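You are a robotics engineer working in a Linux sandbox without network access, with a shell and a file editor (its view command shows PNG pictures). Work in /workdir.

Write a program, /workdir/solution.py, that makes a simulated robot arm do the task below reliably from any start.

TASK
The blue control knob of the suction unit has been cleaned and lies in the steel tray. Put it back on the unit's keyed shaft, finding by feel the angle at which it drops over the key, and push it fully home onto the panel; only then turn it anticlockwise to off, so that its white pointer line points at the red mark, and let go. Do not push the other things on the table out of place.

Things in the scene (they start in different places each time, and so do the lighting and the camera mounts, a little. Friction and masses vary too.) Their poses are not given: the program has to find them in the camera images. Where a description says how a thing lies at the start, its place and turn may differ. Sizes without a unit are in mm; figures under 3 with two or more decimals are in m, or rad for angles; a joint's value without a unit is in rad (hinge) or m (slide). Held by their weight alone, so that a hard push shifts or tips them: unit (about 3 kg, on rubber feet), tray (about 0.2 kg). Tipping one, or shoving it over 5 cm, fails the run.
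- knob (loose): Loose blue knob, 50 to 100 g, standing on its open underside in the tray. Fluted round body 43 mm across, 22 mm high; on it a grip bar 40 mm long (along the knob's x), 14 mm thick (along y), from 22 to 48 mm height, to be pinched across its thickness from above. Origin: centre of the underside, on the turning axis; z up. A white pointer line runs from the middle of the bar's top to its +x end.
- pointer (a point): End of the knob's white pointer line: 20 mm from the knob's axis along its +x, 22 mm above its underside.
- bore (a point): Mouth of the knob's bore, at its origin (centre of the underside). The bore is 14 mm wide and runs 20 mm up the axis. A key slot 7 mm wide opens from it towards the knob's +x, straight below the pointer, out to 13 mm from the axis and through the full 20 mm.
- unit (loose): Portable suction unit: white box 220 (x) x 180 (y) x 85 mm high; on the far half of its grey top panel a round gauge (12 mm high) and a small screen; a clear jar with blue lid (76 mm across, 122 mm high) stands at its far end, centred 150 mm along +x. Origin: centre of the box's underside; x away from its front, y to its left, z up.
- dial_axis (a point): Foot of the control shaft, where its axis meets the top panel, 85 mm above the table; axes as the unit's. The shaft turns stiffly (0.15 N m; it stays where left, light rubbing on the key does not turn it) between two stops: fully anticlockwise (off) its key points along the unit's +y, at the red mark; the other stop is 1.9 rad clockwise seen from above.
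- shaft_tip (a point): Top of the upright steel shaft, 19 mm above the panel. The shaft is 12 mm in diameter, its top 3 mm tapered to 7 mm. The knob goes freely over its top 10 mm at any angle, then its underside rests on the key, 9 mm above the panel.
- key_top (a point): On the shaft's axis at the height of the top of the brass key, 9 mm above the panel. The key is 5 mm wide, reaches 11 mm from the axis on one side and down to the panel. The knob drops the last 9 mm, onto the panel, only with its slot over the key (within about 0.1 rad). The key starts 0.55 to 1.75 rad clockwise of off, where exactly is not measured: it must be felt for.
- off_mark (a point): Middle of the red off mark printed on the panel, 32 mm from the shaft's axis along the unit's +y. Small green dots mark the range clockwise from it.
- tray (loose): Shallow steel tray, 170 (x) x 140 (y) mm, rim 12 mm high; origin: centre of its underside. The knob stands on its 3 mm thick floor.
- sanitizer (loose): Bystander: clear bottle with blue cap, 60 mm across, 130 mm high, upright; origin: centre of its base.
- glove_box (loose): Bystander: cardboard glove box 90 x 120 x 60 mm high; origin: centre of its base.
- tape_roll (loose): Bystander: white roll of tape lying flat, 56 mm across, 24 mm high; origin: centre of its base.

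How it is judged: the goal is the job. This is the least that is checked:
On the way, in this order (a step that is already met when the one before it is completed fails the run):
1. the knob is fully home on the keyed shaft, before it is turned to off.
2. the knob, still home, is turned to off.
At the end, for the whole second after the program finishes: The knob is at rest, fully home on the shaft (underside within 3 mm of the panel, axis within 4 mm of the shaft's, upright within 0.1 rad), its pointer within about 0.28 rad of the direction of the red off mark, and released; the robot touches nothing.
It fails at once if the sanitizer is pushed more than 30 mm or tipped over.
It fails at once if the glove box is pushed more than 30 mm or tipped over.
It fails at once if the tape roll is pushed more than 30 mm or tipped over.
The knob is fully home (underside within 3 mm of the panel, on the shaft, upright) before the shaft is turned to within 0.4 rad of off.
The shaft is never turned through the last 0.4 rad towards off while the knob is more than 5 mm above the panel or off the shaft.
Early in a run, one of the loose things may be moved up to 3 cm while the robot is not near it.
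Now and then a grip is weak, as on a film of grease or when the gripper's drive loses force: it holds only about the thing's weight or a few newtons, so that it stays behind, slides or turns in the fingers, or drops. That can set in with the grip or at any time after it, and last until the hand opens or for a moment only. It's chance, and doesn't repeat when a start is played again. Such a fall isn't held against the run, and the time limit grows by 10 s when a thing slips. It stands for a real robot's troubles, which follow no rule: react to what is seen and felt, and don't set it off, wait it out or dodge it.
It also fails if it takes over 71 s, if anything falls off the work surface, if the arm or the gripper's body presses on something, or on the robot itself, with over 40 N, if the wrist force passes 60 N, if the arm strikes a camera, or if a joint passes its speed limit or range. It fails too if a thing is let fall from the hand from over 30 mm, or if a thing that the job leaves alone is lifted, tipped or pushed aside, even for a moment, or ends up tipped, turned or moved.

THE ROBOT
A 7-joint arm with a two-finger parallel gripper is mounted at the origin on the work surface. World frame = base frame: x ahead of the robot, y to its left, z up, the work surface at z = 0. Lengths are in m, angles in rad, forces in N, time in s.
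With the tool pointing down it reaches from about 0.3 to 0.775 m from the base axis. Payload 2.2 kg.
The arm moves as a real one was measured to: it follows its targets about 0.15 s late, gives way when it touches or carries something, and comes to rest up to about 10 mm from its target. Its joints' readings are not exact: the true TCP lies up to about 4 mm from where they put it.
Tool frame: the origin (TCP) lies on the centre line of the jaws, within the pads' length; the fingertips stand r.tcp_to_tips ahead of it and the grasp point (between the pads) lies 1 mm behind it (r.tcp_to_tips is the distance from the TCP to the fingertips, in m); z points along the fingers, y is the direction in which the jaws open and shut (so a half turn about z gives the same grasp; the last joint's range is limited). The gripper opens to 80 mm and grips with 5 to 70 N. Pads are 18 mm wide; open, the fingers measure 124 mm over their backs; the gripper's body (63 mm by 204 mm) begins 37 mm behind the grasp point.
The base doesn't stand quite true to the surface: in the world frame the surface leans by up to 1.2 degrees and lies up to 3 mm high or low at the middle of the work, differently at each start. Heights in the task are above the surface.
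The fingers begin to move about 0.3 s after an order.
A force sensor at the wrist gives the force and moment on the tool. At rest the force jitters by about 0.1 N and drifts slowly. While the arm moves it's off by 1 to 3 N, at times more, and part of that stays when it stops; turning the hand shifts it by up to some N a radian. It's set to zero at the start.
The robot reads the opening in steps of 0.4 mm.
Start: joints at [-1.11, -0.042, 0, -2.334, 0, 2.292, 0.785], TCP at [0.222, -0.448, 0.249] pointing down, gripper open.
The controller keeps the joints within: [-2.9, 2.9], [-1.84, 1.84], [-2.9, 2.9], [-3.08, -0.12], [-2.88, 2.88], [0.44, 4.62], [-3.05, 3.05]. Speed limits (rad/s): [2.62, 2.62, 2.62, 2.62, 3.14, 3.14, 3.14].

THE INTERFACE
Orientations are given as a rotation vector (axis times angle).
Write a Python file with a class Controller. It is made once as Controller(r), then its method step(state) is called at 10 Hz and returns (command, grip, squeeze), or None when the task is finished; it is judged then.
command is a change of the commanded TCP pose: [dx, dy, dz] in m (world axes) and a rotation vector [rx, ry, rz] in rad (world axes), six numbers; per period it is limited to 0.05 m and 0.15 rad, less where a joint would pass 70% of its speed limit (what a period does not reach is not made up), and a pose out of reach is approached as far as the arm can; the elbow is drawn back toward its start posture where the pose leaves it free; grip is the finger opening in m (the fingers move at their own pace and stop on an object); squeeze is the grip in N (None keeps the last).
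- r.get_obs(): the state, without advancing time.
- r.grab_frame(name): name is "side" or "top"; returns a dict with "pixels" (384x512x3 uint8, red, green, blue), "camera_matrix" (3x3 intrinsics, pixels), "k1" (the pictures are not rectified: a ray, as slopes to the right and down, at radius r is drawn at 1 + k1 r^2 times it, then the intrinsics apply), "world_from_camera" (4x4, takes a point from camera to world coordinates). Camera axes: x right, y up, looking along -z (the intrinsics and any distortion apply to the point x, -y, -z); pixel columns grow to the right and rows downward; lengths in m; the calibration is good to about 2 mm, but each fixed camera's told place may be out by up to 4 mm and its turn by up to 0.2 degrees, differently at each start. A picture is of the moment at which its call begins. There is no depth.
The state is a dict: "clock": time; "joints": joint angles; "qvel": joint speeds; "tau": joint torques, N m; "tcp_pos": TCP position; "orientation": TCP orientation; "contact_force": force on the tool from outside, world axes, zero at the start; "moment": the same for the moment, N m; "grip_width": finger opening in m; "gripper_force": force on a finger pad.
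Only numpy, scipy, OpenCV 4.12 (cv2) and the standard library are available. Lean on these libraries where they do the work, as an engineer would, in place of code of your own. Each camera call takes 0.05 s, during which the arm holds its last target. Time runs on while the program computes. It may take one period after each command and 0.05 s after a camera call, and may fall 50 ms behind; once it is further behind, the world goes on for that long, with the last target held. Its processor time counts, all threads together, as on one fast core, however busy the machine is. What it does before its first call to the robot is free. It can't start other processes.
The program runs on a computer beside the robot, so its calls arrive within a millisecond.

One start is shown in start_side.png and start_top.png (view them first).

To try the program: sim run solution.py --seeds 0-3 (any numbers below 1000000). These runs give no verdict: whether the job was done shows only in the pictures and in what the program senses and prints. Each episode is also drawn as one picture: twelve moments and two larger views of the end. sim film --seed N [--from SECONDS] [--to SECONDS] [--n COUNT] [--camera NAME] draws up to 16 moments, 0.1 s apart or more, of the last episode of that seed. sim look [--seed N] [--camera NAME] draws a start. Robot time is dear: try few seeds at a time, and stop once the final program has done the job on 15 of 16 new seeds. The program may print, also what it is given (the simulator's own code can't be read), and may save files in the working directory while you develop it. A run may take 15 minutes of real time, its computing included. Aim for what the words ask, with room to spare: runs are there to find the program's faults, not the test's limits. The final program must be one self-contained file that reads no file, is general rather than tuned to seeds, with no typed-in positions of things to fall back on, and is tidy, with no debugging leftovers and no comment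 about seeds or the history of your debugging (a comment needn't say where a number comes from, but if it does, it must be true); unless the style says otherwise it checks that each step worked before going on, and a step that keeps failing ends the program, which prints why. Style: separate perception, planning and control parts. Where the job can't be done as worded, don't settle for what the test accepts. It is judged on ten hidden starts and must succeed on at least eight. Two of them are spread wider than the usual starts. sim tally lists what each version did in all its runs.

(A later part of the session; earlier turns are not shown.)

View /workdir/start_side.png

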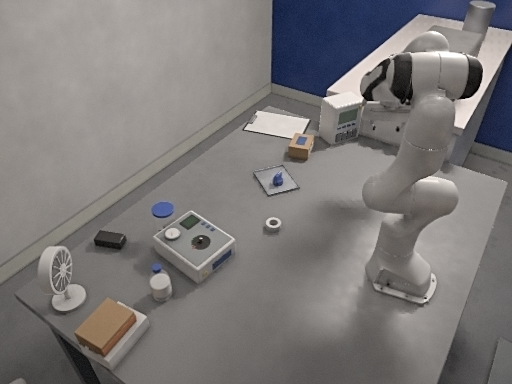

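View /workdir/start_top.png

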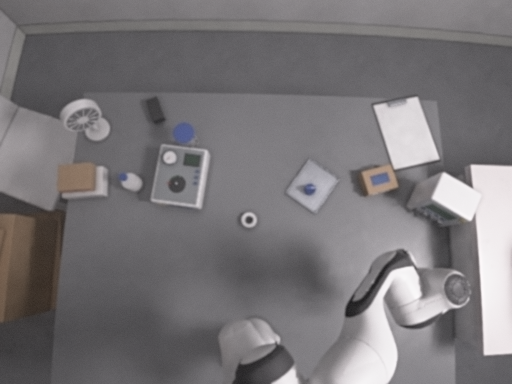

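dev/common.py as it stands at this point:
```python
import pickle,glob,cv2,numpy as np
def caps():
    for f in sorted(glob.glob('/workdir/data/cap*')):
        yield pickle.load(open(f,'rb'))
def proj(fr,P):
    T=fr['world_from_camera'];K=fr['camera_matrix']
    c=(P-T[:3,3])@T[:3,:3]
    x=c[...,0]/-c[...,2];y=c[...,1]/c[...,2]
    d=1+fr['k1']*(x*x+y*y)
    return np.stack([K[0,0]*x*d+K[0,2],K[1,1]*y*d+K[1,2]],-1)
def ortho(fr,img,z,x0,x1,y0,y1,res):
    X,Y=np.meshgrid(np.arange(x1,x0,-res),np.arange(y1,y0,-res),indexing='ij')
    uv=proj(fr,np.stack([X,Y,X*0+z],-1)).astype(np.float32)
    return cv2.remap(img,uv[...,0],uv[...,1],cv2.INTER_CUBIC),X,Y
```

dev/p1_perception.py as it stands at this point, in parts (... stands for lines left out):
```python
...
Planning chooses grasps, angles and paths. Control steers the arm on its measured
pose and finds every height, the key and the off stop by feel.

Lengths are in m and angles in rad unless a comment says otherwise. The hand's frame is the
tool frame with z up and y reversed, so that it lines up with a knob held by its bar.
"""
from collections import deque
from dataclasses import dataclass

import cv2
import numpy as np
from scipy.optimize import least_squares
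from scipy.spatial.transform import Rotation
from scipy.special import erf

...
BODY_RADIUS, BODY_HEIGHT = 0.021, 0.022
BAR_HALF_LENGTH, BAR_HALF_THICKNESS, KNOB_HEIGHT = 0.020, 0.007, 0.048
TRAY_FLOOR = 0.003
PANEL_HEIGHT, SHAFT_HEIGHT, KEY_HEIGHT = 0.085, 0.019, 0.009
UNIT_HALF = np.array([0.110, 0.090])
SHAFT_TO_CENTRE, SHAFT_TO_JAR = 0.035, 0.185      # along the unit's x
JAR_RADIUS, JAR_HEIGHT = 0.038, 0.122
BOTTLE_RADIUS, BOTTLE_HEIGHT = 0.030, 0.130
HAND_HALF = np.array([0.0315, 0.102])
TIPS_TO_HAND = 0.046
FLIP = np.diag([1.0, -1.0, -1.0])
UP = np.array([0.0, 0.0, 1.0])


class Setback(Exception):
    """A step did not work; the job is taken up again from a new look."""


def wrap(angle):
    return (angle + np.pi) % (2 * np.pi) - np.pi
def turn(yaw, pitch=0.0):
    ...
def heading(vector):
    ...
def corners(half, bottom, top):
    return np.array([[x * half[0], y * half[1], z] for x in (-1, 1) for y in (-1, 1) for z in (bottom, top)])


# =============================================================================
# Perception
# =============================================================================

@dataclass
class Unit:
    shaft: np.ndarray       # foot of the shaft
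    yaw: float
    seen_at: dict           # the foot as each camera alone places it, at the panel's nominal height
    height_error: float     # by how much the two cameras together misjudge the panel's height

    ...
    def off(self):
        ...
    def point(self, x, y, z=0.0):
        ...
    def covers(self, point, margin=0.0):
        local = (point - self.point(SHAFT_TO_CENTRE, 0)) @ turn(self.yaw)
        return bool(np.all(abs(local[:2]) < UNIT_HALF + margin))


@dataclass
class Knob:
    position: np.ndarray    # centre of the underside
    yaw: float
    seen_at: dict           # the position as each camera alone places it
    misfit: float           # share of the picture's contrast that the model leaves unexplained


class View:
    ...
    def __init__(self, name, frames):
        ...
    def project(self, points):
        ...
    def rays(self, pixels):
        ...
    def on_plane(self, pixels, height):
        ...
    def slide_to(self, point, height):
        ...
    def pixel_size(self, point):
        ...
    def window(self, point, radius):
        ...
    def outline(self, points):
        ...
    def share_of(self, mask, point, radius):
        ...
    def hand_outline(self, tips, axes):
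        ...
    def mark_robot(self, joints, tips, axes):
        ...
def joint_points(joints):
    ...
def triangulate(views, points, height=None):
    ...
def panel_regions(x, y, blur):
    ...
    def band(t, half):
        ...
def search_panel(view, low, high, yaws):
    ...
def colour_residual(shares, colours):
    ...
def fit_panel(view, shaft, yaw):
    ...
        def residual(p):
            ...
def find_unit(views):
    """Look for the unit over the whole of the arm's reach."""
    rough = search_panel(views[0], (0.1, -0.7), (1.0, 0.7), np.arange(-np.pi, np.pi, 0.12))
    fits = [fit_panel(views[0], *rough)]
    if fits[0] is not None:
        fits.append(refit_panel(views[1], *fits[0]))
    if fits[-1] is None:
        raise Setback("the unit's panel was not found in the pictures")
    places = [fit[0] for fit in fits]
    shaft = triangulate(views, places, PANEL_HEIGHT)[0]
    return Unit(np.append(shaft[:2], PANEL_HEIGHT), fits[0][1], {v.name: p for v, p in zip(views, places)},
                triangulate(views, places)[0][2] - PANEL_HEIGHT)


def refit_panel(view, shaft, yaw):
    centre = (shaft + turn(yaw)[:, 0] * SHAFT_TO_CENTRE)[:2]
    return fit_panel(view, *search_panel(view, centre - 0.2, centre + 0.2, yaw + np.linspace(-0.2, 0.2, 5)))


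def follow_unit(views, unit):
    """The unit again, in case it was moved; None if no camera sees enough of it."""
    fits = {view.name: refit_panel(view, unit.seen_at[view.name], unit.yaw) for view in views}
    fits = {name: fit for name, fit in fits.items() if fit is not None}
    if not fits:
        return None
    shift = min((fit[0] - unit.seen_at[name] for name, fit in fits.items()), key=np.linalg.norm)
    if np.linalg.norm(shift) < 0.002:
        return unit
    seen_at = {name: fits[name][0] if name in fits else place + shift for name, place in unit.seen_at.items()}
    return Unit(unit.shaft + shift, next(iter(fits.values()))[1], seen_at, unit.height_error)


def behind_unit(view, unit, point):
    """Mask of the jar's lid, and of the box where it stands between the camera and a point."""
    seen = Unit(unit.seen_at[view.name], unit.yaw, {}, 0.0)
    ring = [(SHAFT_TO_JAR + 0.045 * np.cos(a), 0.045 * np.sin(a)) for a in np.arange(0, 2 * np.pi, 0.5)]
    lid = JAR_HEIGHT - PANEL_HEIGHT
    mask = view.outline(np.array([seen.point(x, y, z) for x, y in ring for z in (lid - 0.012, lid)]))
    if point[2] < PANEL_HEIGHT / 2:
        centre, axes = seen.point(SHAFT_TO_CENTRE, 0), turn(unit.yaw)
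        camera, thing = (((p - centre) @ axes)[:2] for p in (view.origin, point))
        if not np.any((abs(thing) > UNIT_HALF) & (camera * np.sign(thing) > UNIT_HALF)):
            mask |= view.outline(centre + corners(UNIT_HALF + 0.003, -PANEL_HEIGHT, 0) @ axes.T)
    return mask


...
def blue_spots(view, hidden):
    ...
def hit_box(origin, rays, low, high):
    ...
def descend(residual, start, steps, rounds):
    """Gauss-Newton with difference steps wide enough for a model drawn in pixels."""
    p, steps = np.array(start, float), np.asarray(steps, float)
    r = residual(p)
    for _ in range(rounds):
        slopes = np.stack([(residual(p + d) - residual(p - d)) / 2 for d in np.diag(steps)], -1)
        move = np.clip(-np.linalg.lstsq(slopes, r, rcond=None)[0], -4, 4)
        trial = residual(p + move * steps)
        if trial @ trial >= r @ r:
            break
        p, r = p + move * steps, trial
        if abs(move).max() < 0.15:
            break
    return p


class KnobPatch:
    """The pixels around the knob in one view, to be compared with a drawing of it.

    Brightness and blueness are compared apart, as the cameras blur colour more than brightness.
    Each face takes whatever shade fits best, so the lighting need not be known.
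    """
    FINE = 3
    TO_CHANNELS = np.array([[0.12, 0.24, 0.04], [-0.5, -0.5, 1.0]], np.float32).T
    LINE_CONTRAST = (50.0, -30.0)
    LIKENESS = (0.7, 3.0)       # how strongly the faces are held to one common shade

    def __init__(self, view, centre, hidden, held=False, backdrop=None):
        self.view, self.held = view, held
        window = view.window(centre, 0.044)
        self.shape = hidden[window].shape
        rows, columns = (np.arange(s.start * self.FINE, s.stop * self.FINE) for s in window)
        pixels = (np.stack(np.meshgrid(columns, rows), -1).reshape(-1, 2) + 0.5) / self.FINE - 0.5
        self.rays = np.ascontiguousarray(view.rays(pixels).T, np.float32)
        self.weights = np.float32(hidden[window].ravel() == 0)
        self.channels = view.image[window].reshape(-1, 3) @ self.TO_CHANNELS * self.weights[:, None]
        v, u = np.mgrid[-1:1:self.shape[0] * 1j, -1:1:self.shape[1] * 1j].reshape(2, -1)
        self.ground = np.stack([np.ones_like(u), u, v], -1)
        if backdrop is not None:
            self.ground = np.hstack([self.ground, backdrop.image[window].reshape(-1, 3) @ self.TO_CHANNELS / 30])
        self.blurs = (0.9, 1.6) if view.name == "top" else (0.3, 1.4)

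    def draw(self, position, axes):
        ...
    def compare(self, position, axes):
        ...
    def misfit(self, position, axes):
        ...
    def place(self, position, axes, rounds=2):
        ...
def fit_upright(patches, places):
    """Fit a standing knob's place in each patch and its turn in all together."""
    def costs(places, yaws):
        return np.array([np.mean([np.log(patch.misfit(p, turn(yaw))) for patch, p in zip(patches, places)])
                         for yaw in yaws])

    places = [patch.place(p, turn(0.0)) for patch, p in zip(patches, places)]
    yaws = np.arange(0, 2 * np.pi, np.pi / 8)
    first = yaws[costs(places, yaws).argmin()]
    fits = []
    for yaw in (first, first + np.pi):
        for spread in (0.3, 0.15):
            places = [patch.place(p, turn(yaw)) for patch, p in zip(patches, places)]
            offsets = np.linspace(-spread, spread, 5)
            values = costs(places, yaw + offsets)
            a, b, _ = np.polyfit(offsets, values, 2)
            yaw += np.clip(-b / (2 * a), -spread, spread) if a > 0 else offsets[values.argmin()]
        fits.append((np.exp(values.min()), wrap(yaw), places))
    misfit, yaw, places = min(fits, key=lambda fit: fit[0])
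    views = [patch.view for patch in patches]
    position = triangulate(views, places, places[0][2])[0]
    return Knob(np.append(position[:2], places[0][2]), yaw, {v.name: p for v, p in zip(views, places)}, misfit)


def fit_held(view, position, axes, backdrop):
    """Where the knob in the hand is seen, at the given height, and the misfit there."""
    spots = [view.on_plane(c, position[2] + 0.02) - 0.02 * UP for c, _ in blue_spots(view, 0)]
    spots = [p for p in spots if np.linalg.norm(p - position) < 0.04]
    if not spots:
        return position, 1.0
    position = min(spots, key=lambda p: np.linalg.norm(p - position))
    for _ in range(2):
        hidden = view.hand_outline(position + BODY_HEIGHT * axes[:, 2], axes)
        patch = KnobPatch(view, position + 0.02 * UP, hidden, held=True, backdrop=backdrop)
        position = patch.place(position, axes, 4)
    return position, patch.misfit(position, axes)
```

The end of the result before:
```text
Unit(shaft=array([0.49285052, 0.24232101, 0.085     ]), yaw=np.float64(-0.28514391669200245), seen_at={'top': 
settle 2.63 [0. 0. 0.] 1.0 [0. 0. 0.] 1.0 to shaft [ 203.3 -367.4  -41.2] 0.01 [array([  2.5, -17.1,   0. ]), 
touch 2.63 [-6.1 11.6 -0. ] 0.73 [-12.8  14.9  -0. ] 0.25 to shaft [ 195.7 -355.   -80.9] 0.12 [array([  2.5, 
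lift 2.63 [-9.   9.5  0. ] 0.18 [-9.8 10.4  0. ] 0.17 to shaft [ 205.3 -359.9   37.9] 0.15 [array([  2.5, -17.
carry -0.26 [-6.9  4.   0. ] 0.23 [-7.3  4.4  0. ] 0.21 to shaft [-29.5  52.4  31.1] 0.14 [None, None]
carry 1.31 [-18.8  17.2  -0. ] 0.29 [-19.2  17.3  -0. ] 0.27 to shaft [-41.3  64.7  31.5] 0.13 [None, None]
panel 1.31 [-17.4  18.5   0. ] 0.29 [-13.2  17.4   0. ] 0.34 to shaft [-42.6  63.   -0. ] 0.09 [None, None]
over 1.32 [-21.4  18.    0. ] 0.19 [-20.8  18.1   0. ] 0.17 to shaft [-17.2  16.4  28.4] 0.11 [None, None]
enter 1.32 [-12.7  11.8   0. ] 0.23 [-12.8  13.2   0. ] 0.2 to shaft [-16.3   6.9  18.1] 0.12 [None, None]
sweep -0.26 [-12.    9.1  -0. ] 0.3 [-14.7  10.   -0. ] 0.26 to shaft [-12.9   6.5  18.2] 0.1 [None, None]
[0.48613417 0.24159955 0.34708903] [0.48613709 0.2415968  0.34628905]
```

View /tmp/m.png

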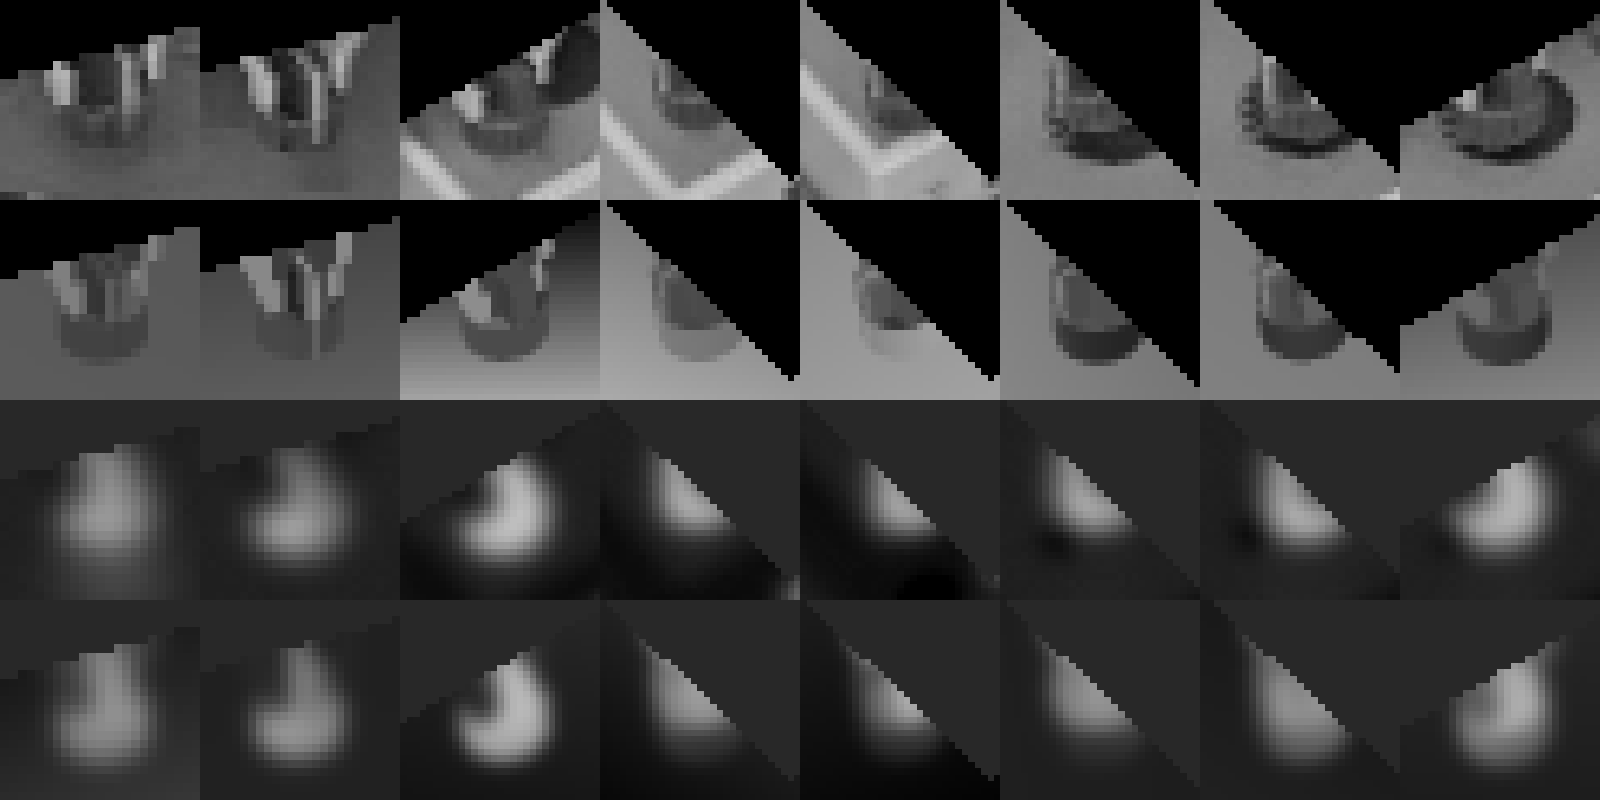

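```bash
cd /workdir; cat > dev/t5.py <<'E'
exec(open('dev/t2.py').read().split('T=[]')[0])
B=mk(fr[3][2][1],fr[3][1])[0]
for like in [(0.7,3),(0.7,8),(0.7,30),(3,30)]:
  for lw in (1,.4):
    KnobPatch.LIKENESS=like;KnobPatch.TO_CHANNELS=np.array([[0.12*lw, 0.24*lw, 0.04*lw], [-0.5, -0.5, 1.0]], np.float32).T;KnobPatch.LINE_CONTRAST=(50*lw,-30)
    o=[]
    for tag,st,vs in fr[3:]:
        v,H=mk(vs[1],st);g=st['tcp_pos']-H[:,2]*.03+[0,0,.085-.0877]
        p=g+[-.007,.004,0]
        for _ in range(2):
            q=KnobPatch(v,p+.02*UP,v.hand_outline(p+BODY_HEIGHT*H[:,2],H),True,B if tag!='lift' else None);p=q.place(p,H,4)
        o.append(((p-g)[:2]*1e3).round(1).tolist()+[round(float(q.misfit(p,H)),2)])
    print(like,lw,o)
E
python3 dev/t5.py
```

```text
Unit(shaft=array([0.49285052, 0.24232101, 0.085     ]), yaw=np.float64(-0.28514391669200245), seen_at={'top': array([0.4959634 , 0.24304344, 0.085     ]), 'side': array([0.48787862, 0.24340655, 0.085     ])}, height_error=np.float64(-0.00305742944126447))
(0.7, 3) 1 [[-8.2, 7.8, 0.19], [-6.6, 3.7, 0.11], [-6.9, 3.2, 0.06], [-6.7, 2.8, 0.07], [-8.1, 3.5, 0.08], [-7.2, 3.7, 0.11], [-5.9, 4.3, 0.14]]
(0.7, 3) 0.4 [[-8.0, 8.8, 0.07], [-6.3, 3.5, 0.04], [-7.8, 2.5, 0.04], [-7.0, 2.7, 0.05], [-8.2, 3.5, 0.05], [-7.7, 3.2, 0.08], [-5.8, 4.0, 0.06]]
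(0.7, 8) 1 [[-8.1, 7.8, 0.19], [-6.4, 3.3, 0.11], [-6.9, 3.2, 0.06], [-6.7, 3.4, 0.08], [-7.8, 3.9, 0.09], [-7.2, 3.4, 0.11], [-5.9, 4.2, 0.14]]
(0.7, 8) 0.4 [[-7.9, 8.7, 0.07], [-6.1, 3.3, 0.04], [-7.4, 2.7, 0.05], [-6.9, 2.7, 0.05], [-8.1, 3.6, 0.05], [-7.5, 3.2, 0.09], [-6.0, 3.7, 0.07]]
(0.7, 30) 1 [[-8.2, 7.8, 0.19], [-6.3, 3.3, 0.11], [-6.9, 3.1, 0.06], [-6.7, 2.7, 0.08], [-8.0, 3.4, 0.08], [-7.2, 3.4, 0.13], [-5.7, 4.2, 0.15]]
(0.7, 30) 0.4 [[-7.9, 8.7, 0.07], [-6.1, 3.2, 0.04], [-7.3, 2.6, 0.05], [-6.7, 2.2, 0.06], [-8.1, 3.5, 0.06], [-7.7, 3.1, 0.09], [-5.7, 3.5, 0.08]]
(3, 30) 1 [[-8.3, 8.0, 0.2], [-6.4, 3.3, 0.12], [-6.8, 3.2, 0.07], [-6.7, 2.8, 0.09], [-7.7, 3.9, 0.1], [-7.1, 3.6, 0.14], [-5.7, 4.2, 0.16]]
(3, 30) 0.4 [[-8.3, 9.3, 0.07], [-6.1, 3.2, 0.05], [-7.3, 2.6, 0.05], [-6.9, 2.4, 0.06], [-8.0, 3.6, 0.06], [-7.3, 3.1, 0.1], [-5.7, 3.5, 0.08]]
```

```bash
cd /workdir; python3 - <<'E'
s=open('dev/p1_perception.py').read()
s=s.replace("from dataclasses import dataclass\n","from dataclasses import dataclass, replace\n")
s=s.replace('''    height_error: float     # by how much the two cameras together misjudge the panel's height
''','''    portraits: dict         # each camera's first view, with the foot and the turn in it
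''')
s=s.replace('''        return bool(np.all(abs(local[:2]) < UNIT_HALF + margin))
''','''        return bool(np.all(abs(local[:2]) < UNIT_HALF + margin))

    def bias(self, name):
        """How far off the named camera places things at the panel's level."""
        return self.seen_at[name] - self.shaft

    def backdrop(self, view, pixels):
        """The colours of the bare panel at these pixels."""
        first, shaft, yaw = self.portraits[view.name]
        points = (view.on_plane(pixels, PANEL_HEIGHT) - self.seen_at[view.name]) @ turn(self.yaw - yaw) + shaft
        return cv2.remap(first.image, np.float32(first.project(points)), None, cv2.INTER_LINEAR)
''')
s=s.replace('''{v.name: p for v, p in zip(views, places)},
                triangulate(views, places)[0][2] - PANEL_HEIGHT)''','''{v.name: p for v, p in zip(views, places)},
                {v.name: (v, p, fits[0][1]) for v, p in zip(views, places)})''')
s=s.replace("return Unit(unit.shaft + shift, next(iter(fits.values()))[1], seen_at, unit.height_error)","return replace(unit, shaft=unit.shaft + shift, yaw=next(iter(fits.values()))[1], seen_at=seen_at)")
s=s.replace("seen = Unit(unit.seen_at[view.name], unit.yaw, {}, 0.0)","seen = replace(unit, shaft=unit.seen_at[view.name])")
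s=s.replace('''    def __init__(self, view, centre, hidden, held=False, backdrop=None):
        self.view, self.held = view, held
        window = view.window(centre, 0.044)
''','''    def __init__(self, view, position, hidden, unit, held=False):
        self.view, self.held = view, held
        window = view.window(position + BODY_HEIGHT * UP, 0.046)
''')
s=s.replace('''        if backdrop is not None:
            self.ground = np.hstack([self.ground, backdrop.image[window].reshape(-1, 3) @ self.TO_CHANNELS / 30])
''','''        if position[2] > PANEL_HEIGHT / 2:
            bare = unit.backdrop(view, np.stack(np.mgrid[window][::-1], -1))
            self.ground = np.hstack([self.ground, bare.reshape(-1, 3) @ self.TO_CHANNELS / 30])
''')
s=s.replace("LIKENESS = (0.7, 3.0)","LIKENESS = (0.7, 6.0)")
s=s[:s.index('def fit_held')]+'''def fit_held(view, expected, axes, unit):
    """Where the knob in the hand is seen, at the expected height, and the misfit there."""
    def patch_at(position):
        hand = view.hand_outline(position + BODY_HEIGHT * axes[:, 2], axes)
        return KnobPatch(view, position, hand, unit, held=True)

    patch = patch_at(expected)
    facing = turn(heading(view.origin - expected))
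    trials = [expected + facing @ [a, b, 0] for a in np.arange(-0.018, 0.019, 0.006) for b in (-0.008, 0, 0.008)]
    position = patch.place(min(trials, key=lambda p: patch.misfit(p, axes)), axes, 2)
    patch = patch_at(position)
    position = patch.place(position, axes, 3)
    return position, patch.misfit(position, axes)


def spots_at(view, hidden, level):
    """Places at this level where a knob would account for a blue patch."""
    places = [(view.on_plane(centre, level + 0.02) - 0.02 * UP, area) for centre, area in blue_spots(view, hidden)]
    return [p for p, area in places if 400e-6 < area * view.pixel_size(p) ** 2 < 4000e-6]


def nearest(places, point, reach):
    places = [p for p in places if np.linalg.norm(p - point) < reach]
    return min(places, key=lambda p: np.linalg.norm(p - point), default=None)


def find_knob(views, unit):
    """Look for the knob standing at the table's level or on the panel."""
    top, side = views
    fits = []
    for level in (TRAY_FLOOR, PANEL_HEIGHT):
        for place in spots_at(top, top.behind_arm, level):
            on_panel = unit.covers(place, 0.01)
            if on_panel != (level == PANEL_HEIGHT) or not 0.25 < np.hypot(*place[:2]) < 0.85:
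                continue
            hidden = [view.behind_arm | behind_unit(view, unit, place) for view in views]
            patches, places = [KnobPatch(top, place, hidden[0], unit)], [place]
            expected = place - unit.bias("top") + unit.bias("side")
            partner = nearest(spots_at(side, hidden[1], level), expected, 0.027)
            if side.share_of(hidden[1], expected + BODY_HEIGHT * UP, 0.025) < 0.4:
                if partner is None:
                    continue
                patches.append(KnobPatch(side, partner, hidden[1], unit))
                places.append(partner)
            fits.append(fit_upright(patches, places))
    knob = min(fits, key=lambda fit: fit.misfit, default=None)
    if knob is None or knob.misfit > WORST_MISFIT:
        raise Setback("no standing knob was found in the pictures")
    return knob


def follow_knob(side, knob, unit):
    """The knob again, near where it was, from the side camera alone; None if it is not seen there."""
    before = knob.seen_at.get("side", knob.position + unit.bias("side"))
    hidden = side.behind_hand | behind_unit(side, unit, knob.position)
    place = nearest(spots_at(side, hidden, before[2]), before, 0.05)
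    if place is None or side.share_of(hidden, place + BODY_HEIGHT * UP, 0.025) > 0.4:
        return None
    fit = fit_upright([KnobPatch(side, place, hidden, unit)], [place])
    if fit.misfit > WORST_MISFIT:
        return None
    return replace(fit, position=knob.position + fit.seen_at["side"] - before)


def find_bottle(views, unit):
    """Place of the sanitizer, the one bystander as tall as the hand's body, from its cap; or None."""
    top, side = views
    level = BOTTLE_HEIGHT - 0.008
    caps = [[view.on_plane(centre, level) - unit.bias(view.name)
             for centre, area in blue_spots(view, view.behind_arm | behind_unit(view, unit, UP)) if area < 150]
            for view in views]
    pairs = [(np.linalg.norm(a - b), a) for a in caps[0] for b in caps[1] if not unit.covers(a, 0.02)]
    gap, cap = min(pairs, key=lambda pair: pair[0], default=(np.inf, None))
    return cap if gap < 0.03 else None
'''
s=s.replace('''UP = np.array([0.0, 0.0, 1.0])
''','''UP = np.array([0.0, 0.0, 1.0])
WORST_MISFIT = 0.5      # of a fit that is still taken for the knob
''')
s=s.replace("    top, side = views\n    level = BOTTLE","    level = BOTTLE")
open('dev/p1_perception.py','w').write(s)
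E
cat > dev/p2_rest.py <<'E'


# =============================================================================
# Planning
# =============================================================================

PERIOD = 0.1
CARRY_HEIGHT = 0.140        # of the knob's underside: above the shaft, the gauge and the jar
HOVER = 0.075               # of the hand above its grasp, so that the side camera sees the knob under it
BODY_GRASP_DEPTH = 0.012    # how much lower the hand is on the knob's body than on its bar
WRIST_MIDDLE, WRIST_REACH = np.pi / 4, 2.92


@dataclass
class Grasp:
    yaw: float
    by_bar: bool


def reachable_yaw(position, yaw):
    """The yaw, up to whole turns, or the nearest that the last joint allows above this place."""
    middle = heading(position) + WRIST_MIDDLE
    return middle + np.clip(wrap(yaw - middle), -WRIST_REACH, WRIST_REACH)


def tall_things(unit, bottle):
    """Points round everything that the hand's body could meet when it picks from the table."""
    steps = np.linspace(-1, 1, 15)
    edges = [(a, b) for t in steps for a, b in ((t, -1), (t, 1), (-1, t), (1, t))]
    points = [unit.point(SHAFT_TO_CENTRE + a * UNIT_HALF[0], b * UNIT_HALF[1]) for a, b in edges]
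    for centre, radius in ((unit.point(SHAFT_TO_JAR, 0), JAR_RADIUS), (bottle, BOTTLE_RADIUS)):
        if centre is not None:
            points += [centre + radius * turn(np.pi * t)[:, 0] for t in steps]
    return np.array(points)


def hand_clearance(position, yaw, obstacles):
    outside = abs(((obstacles - position) @ turn(yaw))[:, :2]) - HAND_HALF
    return np.min(np.linalg.norm(np.maximum(outside, 0), axis=1) + np.minimum(outside.max(1), 0))


def plan_grasp(knob, unit, bottle):
    """Pinch the bar; if the hand has no room for that, take the round body wherever it has."""
    yaw = reachable_yaw(knob.position, knob.yaw)
    obstacles = tall_things(unit, bottle)
    if knob.position[2] > PANEL_HEIGHT / 2 or hand_clearance(knob.position, yaw, obstacles) > 0.010:
        return Grasp(yaw, True)
    yaws = heading(knob.position) + WRIST_MIDDLE + np.linspace(-np.pi / 2, np.pi / 2, 25)
    rooms = [hand_clearance(knob.position, y, obstacles) for y in yaws]
    if max(rooms) < 0.005:
        raise Setback("there is no room for the hand round the knob")
    return Grasp(yaws[np.argmax(rooms)], False)


def resting_place(unit):
    """A bare part of the panel beside the shaft."""
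    return unit.point(-0.034, 0.042)


def entry_yaw(unit, camera):
    """A yaw outside the key's range, at which the side camera looks under the hand."""
    return unit.off + np.clip(wrap(heading(camera - unit.shaft) - 0.7 - unit.off), -0.25, 0.6)


def sweep_legs(yaw, off):
    """End yaws and speeds of the search for the key.

    It runs clockwise first, so that a key caught late is pushed away from off, and its way
    back ends before the shaft could come within 0.4 rad of off.
    """
    lead_in = [(off - 0.3, 1.0)] if yaw > off - 0.3 else []
    return lead_in + [(off - 2.05, 0.4), (off - 0.5, 0.25), (off - 2.05, 0.25)]


def path(start, end, speed):
    """Poses (x, y, z, yaw), one for each period, from start to end with eased ends."""
    change = end - start
    wrist = change[3] - (heading(end) - heading(start))
    cruise = max(np.linalg.norm(change[:3]) / speed, abs(change[3]) / 1.35, abs(wrist) / 1.6, 0.1)
    ramp = min(0.6, 0.15 + 0.6 * cruise)
    times = np.arange(PERIOD / 2, max(cruise, ramp) + ramp, PERIOD)
    progress = np.cumsum(np.minimum(np.minimum(times, times[::-1]), ramp))
    return start + np.outer(progress / progress[-1], change)


def solve_offsets(sightings):
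    """Split what the camera sees of the held knob into the camera's bias and the knob's offset along its bar.

    A sighting is (place seen less place expected, axes of the hand).
    """
    rows = np.vstack([np.c_[np.eye(2), axes[:2, 0]] for _, axes in sightings] + [[0, 0, 0.15]])
    values = np.concatenate([gap[:2] for gap, _ in sightings] + [[0]])
    solution = np.linalg.lstsq(rows, values, rcond=None)[0]
    return np.append(solution[:2], 0), solution[2], np.linalg.norm(rows @ solution - values)


# =============================================================================
# Control
# =============================================================================

class Arm:
    """Steers the point where a held knob's underside is, and corrects for the arm's friction and sag.

    The motions are generators that yield once for each period.
    """
    ALL = np.array([1, 1, 1, 1, 1, 1])
    ALL_BUT_HEIGHT = np.array([1, 1, 0, 1, 1, 1])
    ANGLES = np.array([0, 0, 0, 1, 1, 1])
    NOTHING = np.zeros(6)

    def __init__(self, state, tcp_to_tips):
        self.tool = np.array([0, 0, -tcp_to_tips - BODY_HEIGHT])
        self.yaw, self.position = 0.0, None
        self.sense(state)
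        self.goal = self.pose
        self.earlier_goals = deque([self.pose] * 3, maxlen=3)
        self.sent = (state["tcp_pos"].copy(), self.axes)
        self.trim = np.zeros(6)
        self.corrected = self.ALL
        self.opening, self.squeeze = 0.05, 50.0
        self.unloaded = 0.0

    def sense(self, state):
        self.state = state
        self.axes = Rotation.from_rotvec(state["orientation"]).as_matrix() @ FLIP
        position = state["tcp_pos"] + self.axes @ self.tool
        self.sinking = 0.0 if self.position is None else self.position[2] - position[2]
        self.position = position
        self.yaw += wrap(heading(self.axes[:, 0]) - self.yaw)

    @property
    def pose(self):
        return np.append(self.position, self.yaw)

    @property
    def load(self):
        """Force with which the hand presses down, in N."""
        return self.state["contact_force"][2] - self.unloaded

    @property
    def twist(self):
        return self.state["moment"][2]

    @property
    def width(self):
        return self.state["grip_width"]

    def command(self):
        """The change of the commanded pose for this period."""
        due = (self.earlier_goals[0] + self.earlier_goals[1]) / 2
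        error = np.r_[np.clip(due[:3] - self.position, -0.005, 0.005),
                      Rotation.from_matrix(turn(due[3]) @ self.axes.T).as_rotvec()]
        speed = np.linalg.norm(self.goal[:3] - due[:3]) / (2.5 * PERIOD)
        self.trim += self.corrected * error * np.repeat([0.3, 0.15], 3) / (1 + (speed / 0.12) ** 2)
        self.trim[:3] = np.clip(self.trim[:3], -0.025, 0.025)
        self.earlier_goals.append(self.goal.copy())

        target = self.goal[:3] + self.trim[:3] - turn(self.goal[3]) @ self.tool
        axes = Rotation.from_rotvec(self.trim[3:]).as_matrix() @ turn(self.goal[3])
        shift, spin = target - self.sent[0], Rotation.from_matrix(axes @ self.sent[1].T).as_rotvec()
        shift *= min(1, 0.049 / (np.linalg.norm(shift) + 1e-9))
        spin *= min(1, 0.148 / (np.linalg.norm(spin) + 1e-9))
        self.sent = (self.sent[0] + shift, Rotation.from_rotvec(spin).as_matrix() @ self.sent[1])
        return np.r_[shift, spin], self.opening, self.squeeze

    def set_goal(self, goal):
        """Change the goal at once, with no lag to be made up."""
        self.goal = np.array(goal, float)
        self.earlier_goals.extend([self.goal.copy()] * 3)

    def set_offset(self, along_bar):
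        """Steer a point this far along the hand's x from the jaws' centre line."""
        change = np.array([along_bar - self.tool[0], 0, 0])
        self.tool += change
        self.position = self.position + self.axes @ change
        self.set_goal(self.goal + np.append(turn(self.goal[3]) @ change, 0))

    def relax(self):
        """Stop pressing and twisting."""
        self.set_goal(self.pose)
        self.trim[2] = 0.0
        self.corrected = self.NOTHING

    def wait(self, seconds):
        for _ in range(round(seconds / PERIOD)):
            yield

    def move(self, position, yaw=None, speed=0.4):
        self.corrected = self.ALL
        for self.goal in path(self.goal, np.append(position, self.goal[3] if yaw is None else yaw), speed):
            yield

    def rise_to(self, height, speed=0.25):
        yield from self.move(np.append(self.goal[:2], height), speed=speed)

    def settle(self, within=0.003, seconds=1.5):
        for count in range(round(seconds / PERIOD)):
            error = self.goal - self.pose
            if count >= 2 and np.linalg.norm(error[:3]) < within and abs(error[3]) < 0.04:
                return
            yield
        if np.linalg.norm(self.goal[:3] - self.position) > 0.015:
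            raise Setback("the arm does not reach its goal")

    def lower(self, lowest, speed=0.02, aim_height=None):
        """Go straight down until something is felt; returns whether anything was.

        Just above aim_height it waits a little to be on line, and below that it gives way sideways.
        """
        forces = deque([self.state["contact_force"][2]], maxlen=7)
        patience = 10
        while self.position[2] > lowest:
            self.unloaded = np.median(forces)
            if self.load > 4 and self.sinking < speed * PERIOD / 2:
                self.corrected = self.NOTHING
                return True
            if self.load < 1.5 or self.sinking > speed * PERIOD / 2:
                forces.append(self.state["contact_force"][2])
            above = np.inf if aim_height is None else self.position[2] - aim_height
            self.corrected = self.ALL_BUT_HEIGHT if self.load < 2.5 and above > 0 else self.ANGLES
            if patience and 0.002 < above < 0.008 and np.linalg.norm((self.goal - self.pose)[:2]) > 0.0015:
                patience -= 1
            else:
                self.goal[2] -= speed * PERIOD
            if self.goal[2] < self.position[2] - 0.035:
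                raise Setback("the arm does not go down")
            yield
        return False

    def lean(self, force):
        """One period's step towards pressing down with this force."""
        self.goal[2] += np.clip(0.0003 * (self.load - force), -0.002, 0.002)

    def press(self, force, seconds=2.0):
        """Press down until the force is reached and the hand is still."""
        still = 0
        for _ in range(round(seconds / PERIOD)):
            self.lean(force)
            yield
            still = still + 1 if abs(self.sinking) < 0.0002 and self.load > 0.75 * force else 0
            if still == 3:
                return


class Controller:
    """The job, step by step. Each step checks its result and raises Setback if it failed."""
    ATTEMPTS = 5

    def __init__(self, robot):
        self.robot = robot
        self.arm = None
        self.unit = self.knob = self.bottle = self.camera = None
        self.held_width = None      # finger opening while the knob is held
        self.shaft = None           # foot of the shaft as the arm measures it
        self.on_shaft = False
        self.steps = self.job()

    def step(self, state):
        if self.arm is None:
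            self.arm = Arm(state, self.robot.tcp_to_tips)
        self.arm.sense(state)
        try:
            fault = self.grip_fault()
            if fault:
                self.steps.throw(Setback(fault))
            else:
                next(self.steps)
        except StopIteration:
            return None
        return self.arm.command()

    def grip_fault(self):
        if self.held_width is None or abs(self.arm.width - self.held_width) < 0.003:
            return None
        lost = self.arm.width < self.held_width
        self.held_width = None
        return "the knob slipped out of the fingers" if lost else "the knob turned in the fingers"

    def job(self):
        self.lookout = self.arm.pose
        for attempt in range(self.ATTEMPTS):
            try:
                yield from self.recover() if attempt else self.survey()
                yield from self.pick()
                if not self.on_shaft:
                    yield from self.lift()
                    yield from self.gauge()
                    yield from self.enter()
                yield from self.find_key()
                yield from self.push_home()
                yield from self.turn_off()
                yield from self.let_go()
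                self.check_result()
                print("Done: the knob is home and turned to off.")
                return
            except Setback as setback:
                print(f"At {self.arm.state['clock']:.1f} s: {setback}.")
        print(f"Giving up after {self.ATTEMPTS} attempts.")

    # ---- looking ------------------------------------------------------------

    def look(self, name):
        """A view from one camera; the arm's state is brought up to the moment of it."""
        self.arm.sense(self.robot.get_obs())
        view = View(name, [self.robot.grab_frame(name) for _ in range(2)])
        view.mark_robot(self.arm.state["joints"], self.arm.position + BODY_HEIGHT * self.arm.axes[:, 2], self.arm.axes)
        return view

    def survey(self):
        """Find everything, with the arm out of the cameras' way."""
        views = [self.look("top"), self.look("side")]
        unit = self.unit and follow_unit(views, self.unit) or find_unit(views)
        if unit is not self.unit:
            self.unit, self.shaft = unit, None
        self.camera = views[1].origin
        self.bottle = find_bottle(views, unit)
        self.knob = None
        self.knob = find_knob(views, unit)
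        yield

    def knob_at(self, position, yaw):
        """A knob taken to stand at this place on the panel."""
        bias = self.unit.bias("side") if self.shaft is None else self.unit.seen_at["side"] - self.shaft
        seen = np.append((position + bias)[:2], PANEL_HEIGHT)
        return Knob(np.append(position[:2], PANEL_HEIGHT), yaw, {"side": seen}, 0.0)

    def recover(self):
        """Put down what may be left in the hand, get clear and find the knob again."""
        arm = self.arm
        self.held_width = None
        if self.unit is not None and arm.opening == 0:
            if arm.width > 0.010 and not self.on_shaft and arm.position[2] > PANEL_HEIGHT - 0.02:
                arm.relax()
                yield from self.set_down()
            yield from self.let_go()
            knob = follow_knob(self.look("side"), self.knob, self.unit)
            if knob is not None:
                self.knob = knob
                return
        arm.relax()
        arm.opening = 0.05
        yield from arm.rise_to(self.lookout[2])
        yield from arm.move(self.lookout[:3], np.clip(arm.yaw, *(self.lookout[3] + np.array([-2.8, 2.8]))))
        yield from arm.wait(0.3)
        yield from self.survey()

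    def check_result(self):
        knob = follow_knob(self.look("side"), self.knob, self.unit)
        if knob is None or np.linalg.norm((knob.position - self.shaft)[:2]) > 0.007:
            raise Setback("the knob is not seen home on the shaft")
        if abs(wrap(knob.yaw - self.unit.off)) > 0.22:
            raise Setback("the pointer is not seen at the red mark")

    # ---- taking and leaving -------------------------------------------------

    def hover(self):
        """Go above the knob and look at it again, as it may have been moved. Returns the grasp."""
        arm = self.arm
        for _ in range(3):
            knob = self.knob
            shaft = self.unit.shaft if self.shaft is None else self.shaft
            self.on_shaft = self.shaft is not None and np.linalg.norm((knob.position - shaft)[:2]) < 0.016
            place = np.append(shaft[:2], PANEL_HEIGHT) if self.on_shaft else knob.position
            grasp = plan_grasp(knob, self.unit, self.bottle)
            if np.linalg.norm((place - arm.position)[:2]) > 0.06:
                height = max(arm.goal[2], CARRY_HEIGHT)
                yield from arm.rise_to(height) if arm.goal[2] < height else ()
                yield from arm.move(np.append(place[:2], max(CARRY_HEIGHT, place[2] + HOVER)), grasp.yaw)
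            yield from arm.move(place + HOVER * UP, grasp.yaw, 0.25)
            yield from arm.wait(0.2)
            views = [self.look("top"), self.look("side")]
            if self.shaft is None:
                self.unit = follow_unit(views, self.unit) or self.unit
            seen = follow_knob(views[1], knob, self.unit)
            if seen is not None and not self.on_shaft:
                askew = wrap(2 * (seen.yaw - knob.yaw)) / 2
                if np.linalg.norm(seen.position - knob.position) > 0.004 or abs(askew) > 0.25:
                    self.knob = replace(seen, yaw=knob.yaw + askew)
                    continue
            if plan_grasp(knob, self.unit, self.bottle).by_bar == grasp.by_bar:
                return grasp
        raise Setback("the knob is not seen to stay in one place")

    def pick(self):
        """Pinch the bar with the fingertips down on the knob's body, so that it cannot slide up."""
        arm = self.arm
        arm.opening = 0.05
        grasp = yield from self.hover()
        if not grasp.by_bar:
            yield from self.move_to_panel()
            yield from self.hover()
        level = self.knob.position[2]
        yield from arm.rise_to(level + 0.02, 0.15)
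        yield from arm.settle(0.004, 0.6)
        arm.opening = 0.023
        yield from arm.wait(0.4)
        if not (yield from arm.lower(level - 0.018)):
            raise Setback("the fingertips did not meet the knob's body")
        yield from self.close(2 * BAR_HALF_THICKNESS)

    def close(self, width):
        arm = self.arm
        arm.opening = 0.0
        yield from arm.wait(0.5)
        for _ in range(10):
            before = arm.width
            yield
            if abs(arm.width - before) < 0.0005 and arm.width < width + 0.003:
                break
        if abs(arm.width - width) > 0.003:
            raise Setback(f"the fingers closed to {1000 * arm.width:.0f} mm, not on the knob")
        self.held_width = arm.width

    def move_to_panel(self):
        """Take the knob by its round body and stand it on the panel, where the hand has room."""
        arm = self.arm
        arm.opening = 0.065
        yield from arm.rise_to(self.knob.position[2] + 0.01, 0.1)
        yield from arm.settle(0.004, 0.6)
        yield from arm.lower(self.knob.position[2] - BODY_GRASP_DEPTH)
        arm.relax()
        yield from self.close(2 * BODY_RADIUS)
        in_hand = self.knob.yaw - arm.yaw
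        yield from self.set_down()
        self.knob.yaw += in_hand
        yield from self.let_go()

    def set_down(self):
        arm = self.arm
        place = resting_place(self.unit)
        yield from arm.rise_to(CARRY_HEIGHT)
        yield from arm.move(np.append(place[:2], CARRY_HEIGHT), reachable_yaw(place, arm.yaw), 0.3)
        yield from arm.lower(PANEL_HEIGHT - 0.035, 0.03)
        self.knob = self.knob_at(arm.position, arm.yaw)

    def let_go(self):
        arm = self.arm
        arm.relax()
        self.held_width = None
        arm.opening = max(0.05, min(arm.width + 0.025, 0.08))
        yield from arm.wait(0.7)
        arm.set_offset(0.0)
        yield from arm.rise_to(min(arm.position[2], PANEL_HEIGHT + 0.01) + HOVER)
        yield from arm.wait(0.3)

    def lift(self):
        """Lift the knob, and make sure of the unit before the hand hides it."""
        arm = self.arm
        arm.relax()
        yield from arm.rise_to(CARRY_HEIGHT)
        if self.knob.position[2] < PANEL_HEIGHT / 2:
            self.shaft = None
            self.unit = follow_unit([self.look("top"), self.look("side")], self.unit) or self.unit

    # ---- at the panel -------------------------------------------------------

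    def gauge(self):
        """Touch the knob on the panel beside the shaft and see it there.

        That gives the panel's height and the way to the shaft free of the cameras' and the
        arm's errors. A second sight at another yaw tells where along its bar the knob is held.
        """
        arm, unit = self.arm, self.unit
        place, yaw = resting_place(unit), entry_yaw(unit, self.camera)
        yield from arm.move(np.append(place[:2], CARRY_HEIGHT), yaw + 1.1, 0.3)
        yield from arm.wait(0.4)
        sights = [(self.look("side"), arm.position, arm.axes)]
        self.knob = self.knob_at(arm.position, yaw)
        yield from arm.move(place + 0.022 * UP, yaw)
        if not (yield from arm.lower(PANEL_HEIGHT - 0.02)):
            raise Setback("the knob did not meet the panel")
        self.sinking_trim = arm.trim.copy()
        yield from arm.press(8)
        sights.insert(0, (self.look("side"), arm.position, arm.axes))
        panel = arm.position[2]

        sightings, bias = [], unit.bias("side")
        for view, position, axes in sights:
            expected = position + (PANEL_HEIGHT - panel) * UP
            seen, misfit = fit_held(view, expected + bias, axes, unit)
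            if misfit > WORST_MISFIT:
                raise Setback("the knob is not seen to sit right in the fingers")
            bias = seen - expected
            sightings.append((bias, axes))
        bias, along_bar, disagreement = solve_offsets(sightings)
        if disagreement > 0.004 or abs(along_bar) > 0.014:
            raise Setback("the knob moved in the fingers")
        arm.set_offset(along_bar)
        self.shaft = np.append((unit.seen_at["side"] - bias)[:2], arm.position[2])

    @property
    def gap(self):
        """Height of the knob's underside above the panel."""
        return self.arm.position[2] - self.shaft[2]

    def enter(self):
        """Lower the knob over the shaft until it rests on the key."""
        arm = self.arm
        above = self.shaft + (SHAFT_HEIGHT + 0.018) * UP
        arm.relax()
        yield from arm.rise_to(above[2], 0.15)
        yield from arm.move(above, speed=0.15)
        yield from arm.wait(0.2)
        self.knob = self.knob_at(self.shaft, arm.yaw)
        arm.trim = self.sinking_trim.copy()
        yield from arm.lower(self.shaft[2] - 0.004, 0.015, self.shaft[2] + SHAFT_HEIGHT)
        arm.corrected = arm.NOTHING
        yield from arm.press(8)
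        if self.gap > KEY_HEIGHT + 0.004:
            yield from self.feel_for_shaft()
        if abs(self.gap - KEY_HEIGHT) > 0.004:
            raise Setback("the knob did not go over the shaft")
        self.on_shaft = True
        self.shaft[:2] = arm.position[:2]

    def feel_for_shaft(self):
        """Slide the knob over the shaft's tip in a widening spiral until it sinks."""
        arm = self.arm
        centre, level = arm.goal[:2].copy(), self.gap
        for count in range(70):
            if self.gap < level - 0.002:
                break
            arm.goal[:2] = centre + (0.003 + 0.00016 * count) * turn(0.36 * count)[:2, 0]
            arm.lean(5)
            yield
        arm.goal[:2] = arm.position[:2]
        yield from arm.press(10)

    def find_key(self):
        """Turn the knob under a light load until it sinks over the key."""
        arm = self.arm
        arm.set_goal(np.r_[self.shaft[:2], arm.goal[2:]])
        yield from arm.press(8)
        self.resting_gap = self.gap
        if self.gap < KEY_HEIGHT - 0.004:
            return
        for end, speed in sweep_legs(arm.yaw, self.unit.off):
            while abs(end - arm.goal[3]) > 1e-6:
                arm.goal[3] += np.clip(end - arm.goal[3], -speed * PERIOD, speed * PERIOD)
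                arm.lean(8)
                yield
                if self.gap < self.resting_gap - 0.0015:
                    arm.goal[3] = arm.yaw
                    return
        raise Setback("the knob did not drop over the key")

    def is_home(self):
        """Whether the knob is down at the panel's level, or has come down by the key's height."""
        return self.gap < 0.0015 or self.gap < min(self.resting_gap - KEY_HEIGHT + 0.0015, 0.004)

    def push_home(self):
        arm = self.arm
        yaw = arm.goal[3]
        for wiggle, force in ((0, 15), (-0.07, 22), (0.07, 22), (-0.12, 28)):
            arm.goal[3] = yaw + wiggle
            yield from arm.press(force)
            if self.is_home():
                self.shaft[2] = arm.position[2]
                return
        raise Setback("the knob does not go down onto the panel")

    def turn_off(self):
        """Turn anticlockwise until the stop is felt, then centre the pointer in the key's play."""
        arm, off = self.arm, self.unit.off
        start = arm.twist
        while start - arm.twist < 0.33:
            if arm.yaw > off + 0.35:
                raise Setback("no stop was felt at off")
            if self.gap > 0.0025:
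                raise Setback("the knob rose from the panel")
            arm.goal[3] += PERIOD * np.clip(2 * (off - arm.goal[3]), 0.2, 0.8)
            arm.lean(8)
            yield
        if arm.yaw < off - 0.15:
            raise Setback("the knob stuck before off")
        arm.goal[3] = max(arm.yaw - 0.1, min(off, arm.yaw))
        yield from arm.wait(0.4)
E
cat > dev/logtail.py <<'E'


import pickle, time, sys
_C = Controller
def _tag(g):
    n=[]
    while g is not None and hasattr(g,'gi_code'):
        n.append(g.gi_code.co_name); g=g.gi_yieldfrom
    return n
class Controller(_C):
    def __init__(s,r):
        super().__init__(r); s.log=[]; s.views=[]; s.fn=f'/workdir/data/run{time.time_ns()}.pkl'; s.last=''
    def look(s,name):
        v=super().look(name)
        s.views.append(dict(name=name,image=(v.image*2).astype(np.uint16),matrix=v.matrix,k1=v.k1,axes=v.axes,origin=v.origin,state=s.arm.state,fn=sys._getframe(1).f_code.co_name,tool=s.arm.tool.copy()))
        return v
    def save(s):
        pickle.dump((s.log,s.views,s.shaft),open(s.fn,'wb'))
    def step(s,st):
        out=super().step(st)
        a=s.arm;t=_tag(s.steps)
        top=t[1] if len(t)>1 else 'end'
        if top!=s.last:
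            x=''
            if s.shaft is not None: x=f' gap {s.gap*1e3:.1f} dxy {((a.position-s.shaft)[:2]*1e3).round(1)}'
            if s.unit is not None: x+=f' yaw-off {a.yaw-s.unit.off:.2f}'
            print(f"{st['clock']:.1f} {top}{x}");s.last=top
        s.log.append(dict(st,cmd=a.goal[:3].copy(),foot=a.position.copy(),trim=a.trim.copy(),yaw=a.goal[3],myaw=a.yaw,tag=t[-1] if t else '',top=top))
        if out is None or (st['clock']>66 and len(s.log)%20==0): s.save()
        if out is None: print(s.fn[-12:])
        return out
def _wrap(name,fmt):
    f=globals()[name]
    def g(*a,**k):
        o=f(*a,**k);print('   ',name,fmt(o,*a));return o
    globals()[name]=g
_k=lambda o,*a: o and f'{o.position.round(4)} yaw {o.yaw:.2f} misfit {o.misfit:.2f} {list(o.seen_at)}'
_wrap('find_knob',_k);_wrap('follow_knob',_k)
_wrap('find_unit',lambda o,*a:f'{o.shaft.round(4)} {o.yaw:.2f}')
_wrap('follow_unit',lambda o,v,u:o and ((o.shaft-u.shaft)*1e3).round(1))
_wrap('fit_held',lambda o,v,e,*a:f'{((o[0]-e)*1e3).round(1)} {o[1]:.2f}')
_wrap('solve_offsets',lambda o,*a:f'{(o[0]*1e3).round(1)} along {o[1]*1e3:.1f} res {o[2]*1e3:.1f}')
E
cat > dev/build.sh <<'E'
cd /workdir; cat dev/p1_perception.py dev/p2_rest.py > solution.py; cat solution.py dev/logtail.py > dev/logged.py
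E
sh dev/build.sh
cat > dev/t6.py <<'E'
import sys,time;sys.path[:0]=['dev','.']
from common import caps
import solution as S
from solution import *
np.set_printoptions(suppress=True,linewidth=200)
fu=S.fit_upright
def g(*a):
    k=fu(*a);print('      cand',k.position.round(3),round(k.yaw,2),round(k.misfit,2),list(k.seen_at));return k
S.fit_upright=g
for st,fr in caps():
    V=[View(n,fr[n][:2]) for n in ('top','side')];a=Arm(st,.008)
    for v in V:v.mark_robot(st['joints'],a.position+.022*UP,a.axes)
    t=time.time();U=find_unit(V);b=find_bottle(V,U);k=find_knob(V,U);t=time.time()-t
    gr=plan_grasp(k,U,b)
    print(U.shaft.round(3),round(U.yaw,2),b if b is None else b.round(3),gr.by_bar,round(hand_clearance(k.position,gr.yaw,tall_things(U,b)),3),round(t,2))
    follow_knob(V[1],k,U)
E
OMP_NUM_THREADS=1 python3 dev/t6.py
```

```text
      cand [0.502 0.339 0.003] 2.15 0.06 ['top', 'side']
[ 0.461 -0.174  0.085] 0.27 [0.56  0.493 0.122] True 0.042 0.5
      cand [0.503 0.336 0.003] 2.15 0.07 ['side']
      cand [ 0.689 -0.123  0.003] 2.9 0.08 ['top', 'side']
[0.493 0.242 0.085] -0.29 [ 0.575 -0.469  0.122] True 0.152 0.43
      cand [ 0.679 -0.116  0.003] 2.89 0.07 ['side']
      cand [0.609 0.164 0.003] 2.52 0.08 ['top', 'side']
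[ 0.608 -0.24   0.085] -0.13 [ 0.586 -0.46   0.122] True 0.206 0.44
      cand [0.608 0.165 0.003] 2.49 0.07 ['side']
      cand [0.619 0.128 0.003] 0.9 0.12 ['top', 'side']
[ 0.577 -0.1    0.085] 0.04 [ 0.6   -0.462  0.122] True 0.047 0.3
      cand [0.62  0.129 0.003] 0.87 0.1 ['side']
      cand [ 0.52  -0.077  0.003] -0.95 0.09 ['top', 'side']
[0.643 0.226 0.085] -0.24 [0.619 0.467 0.122] True 0.135 0.43
      cand [ 0.519 -0.071  0.003] -0.96 0.08 ['side']
      cand [ 0.552 -0.256  0.003] -0.49 0.09 ['top', 'side']
[0.543 0.309 0.085] -0.25 [0.63  0.48  0.122] True 0.349 0.39
      cand [ 0.55  -0.251  0.003] -0.47 0.13 ['side']
      cand [ 0.616 -0.181  0.003] -2.84 0.07 ['top', 'side']
[0.552 0.279 0.085] -0.07 [0.559 0.444 0.122] True 0.258 0.41
      cand [ 0.617 -0.182  0.003] -2.76 0.09 ['side']
      cand [ 0.623 -0.223  0.003] -0.47 0.14 ['top', 'side']
[0.489 0.132 0.085] 0.17 None True 0.183 0.3
      cand [ 0.622 -0.226  0.003] -0.44 0.16 ['side']
      cand [0.671 0.193 0.003] -0.78 0.08 ['top', 'side']
[ 0.515 -0.274  0.085] 0.16 [0.6   0.444 0.122] True 0.166 0.24
      cand [0.66  0.205 0.003] -0.77 0.08 ['side']
      cand [0.625 0.216 0.003] 2.72 0.12 ['top', 'side']
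[ 0.437 -0.236  0.085] -0.17 [ 0.592 -0.459  0.122] True 0.282 0.26
      cand [0.631 0.214 0.003] 2.73 0.13 ['side']
      cand [0.546 0.304 0.003] -1.21 0.12 ['top', 'side']
[ 0.473 -0.178  0.085] -0.2 None True 0.316 0.3
      cand [0.546 0.306 0.003] -1.2 0.15 ['side']
      cand [ 0.505 -0.274  0.003] -3.12 0.05 ['top', 'side']
[0.523 0.123 0.085] -0.28 [0.601 0.475 0.122] True 0.19 0.25
      cand [ 0.508 -0.273  0.003] -3.09 0.09 ['side']
      cand [ 0.572 -0.118  0.003] 1.58 0.09 ['top', 'side']
[0.545 0.098 0.085] -0.21 [0.603 0.449 0.122] True 0.066 0.3
      cand [ 0.567 -0.109  0.003] 1.61 0.1 ['side']
      cand [0.671 0.099 0.003] 2.28 0.07 ['top', 'side']
[ 0.496 -0.26   0.085] -0.15 [ 0.598 -0.496  0.122] True 0.193 0.28
      cand [0.665 0.102 0.003] 2.26 0.05 ['side']
```

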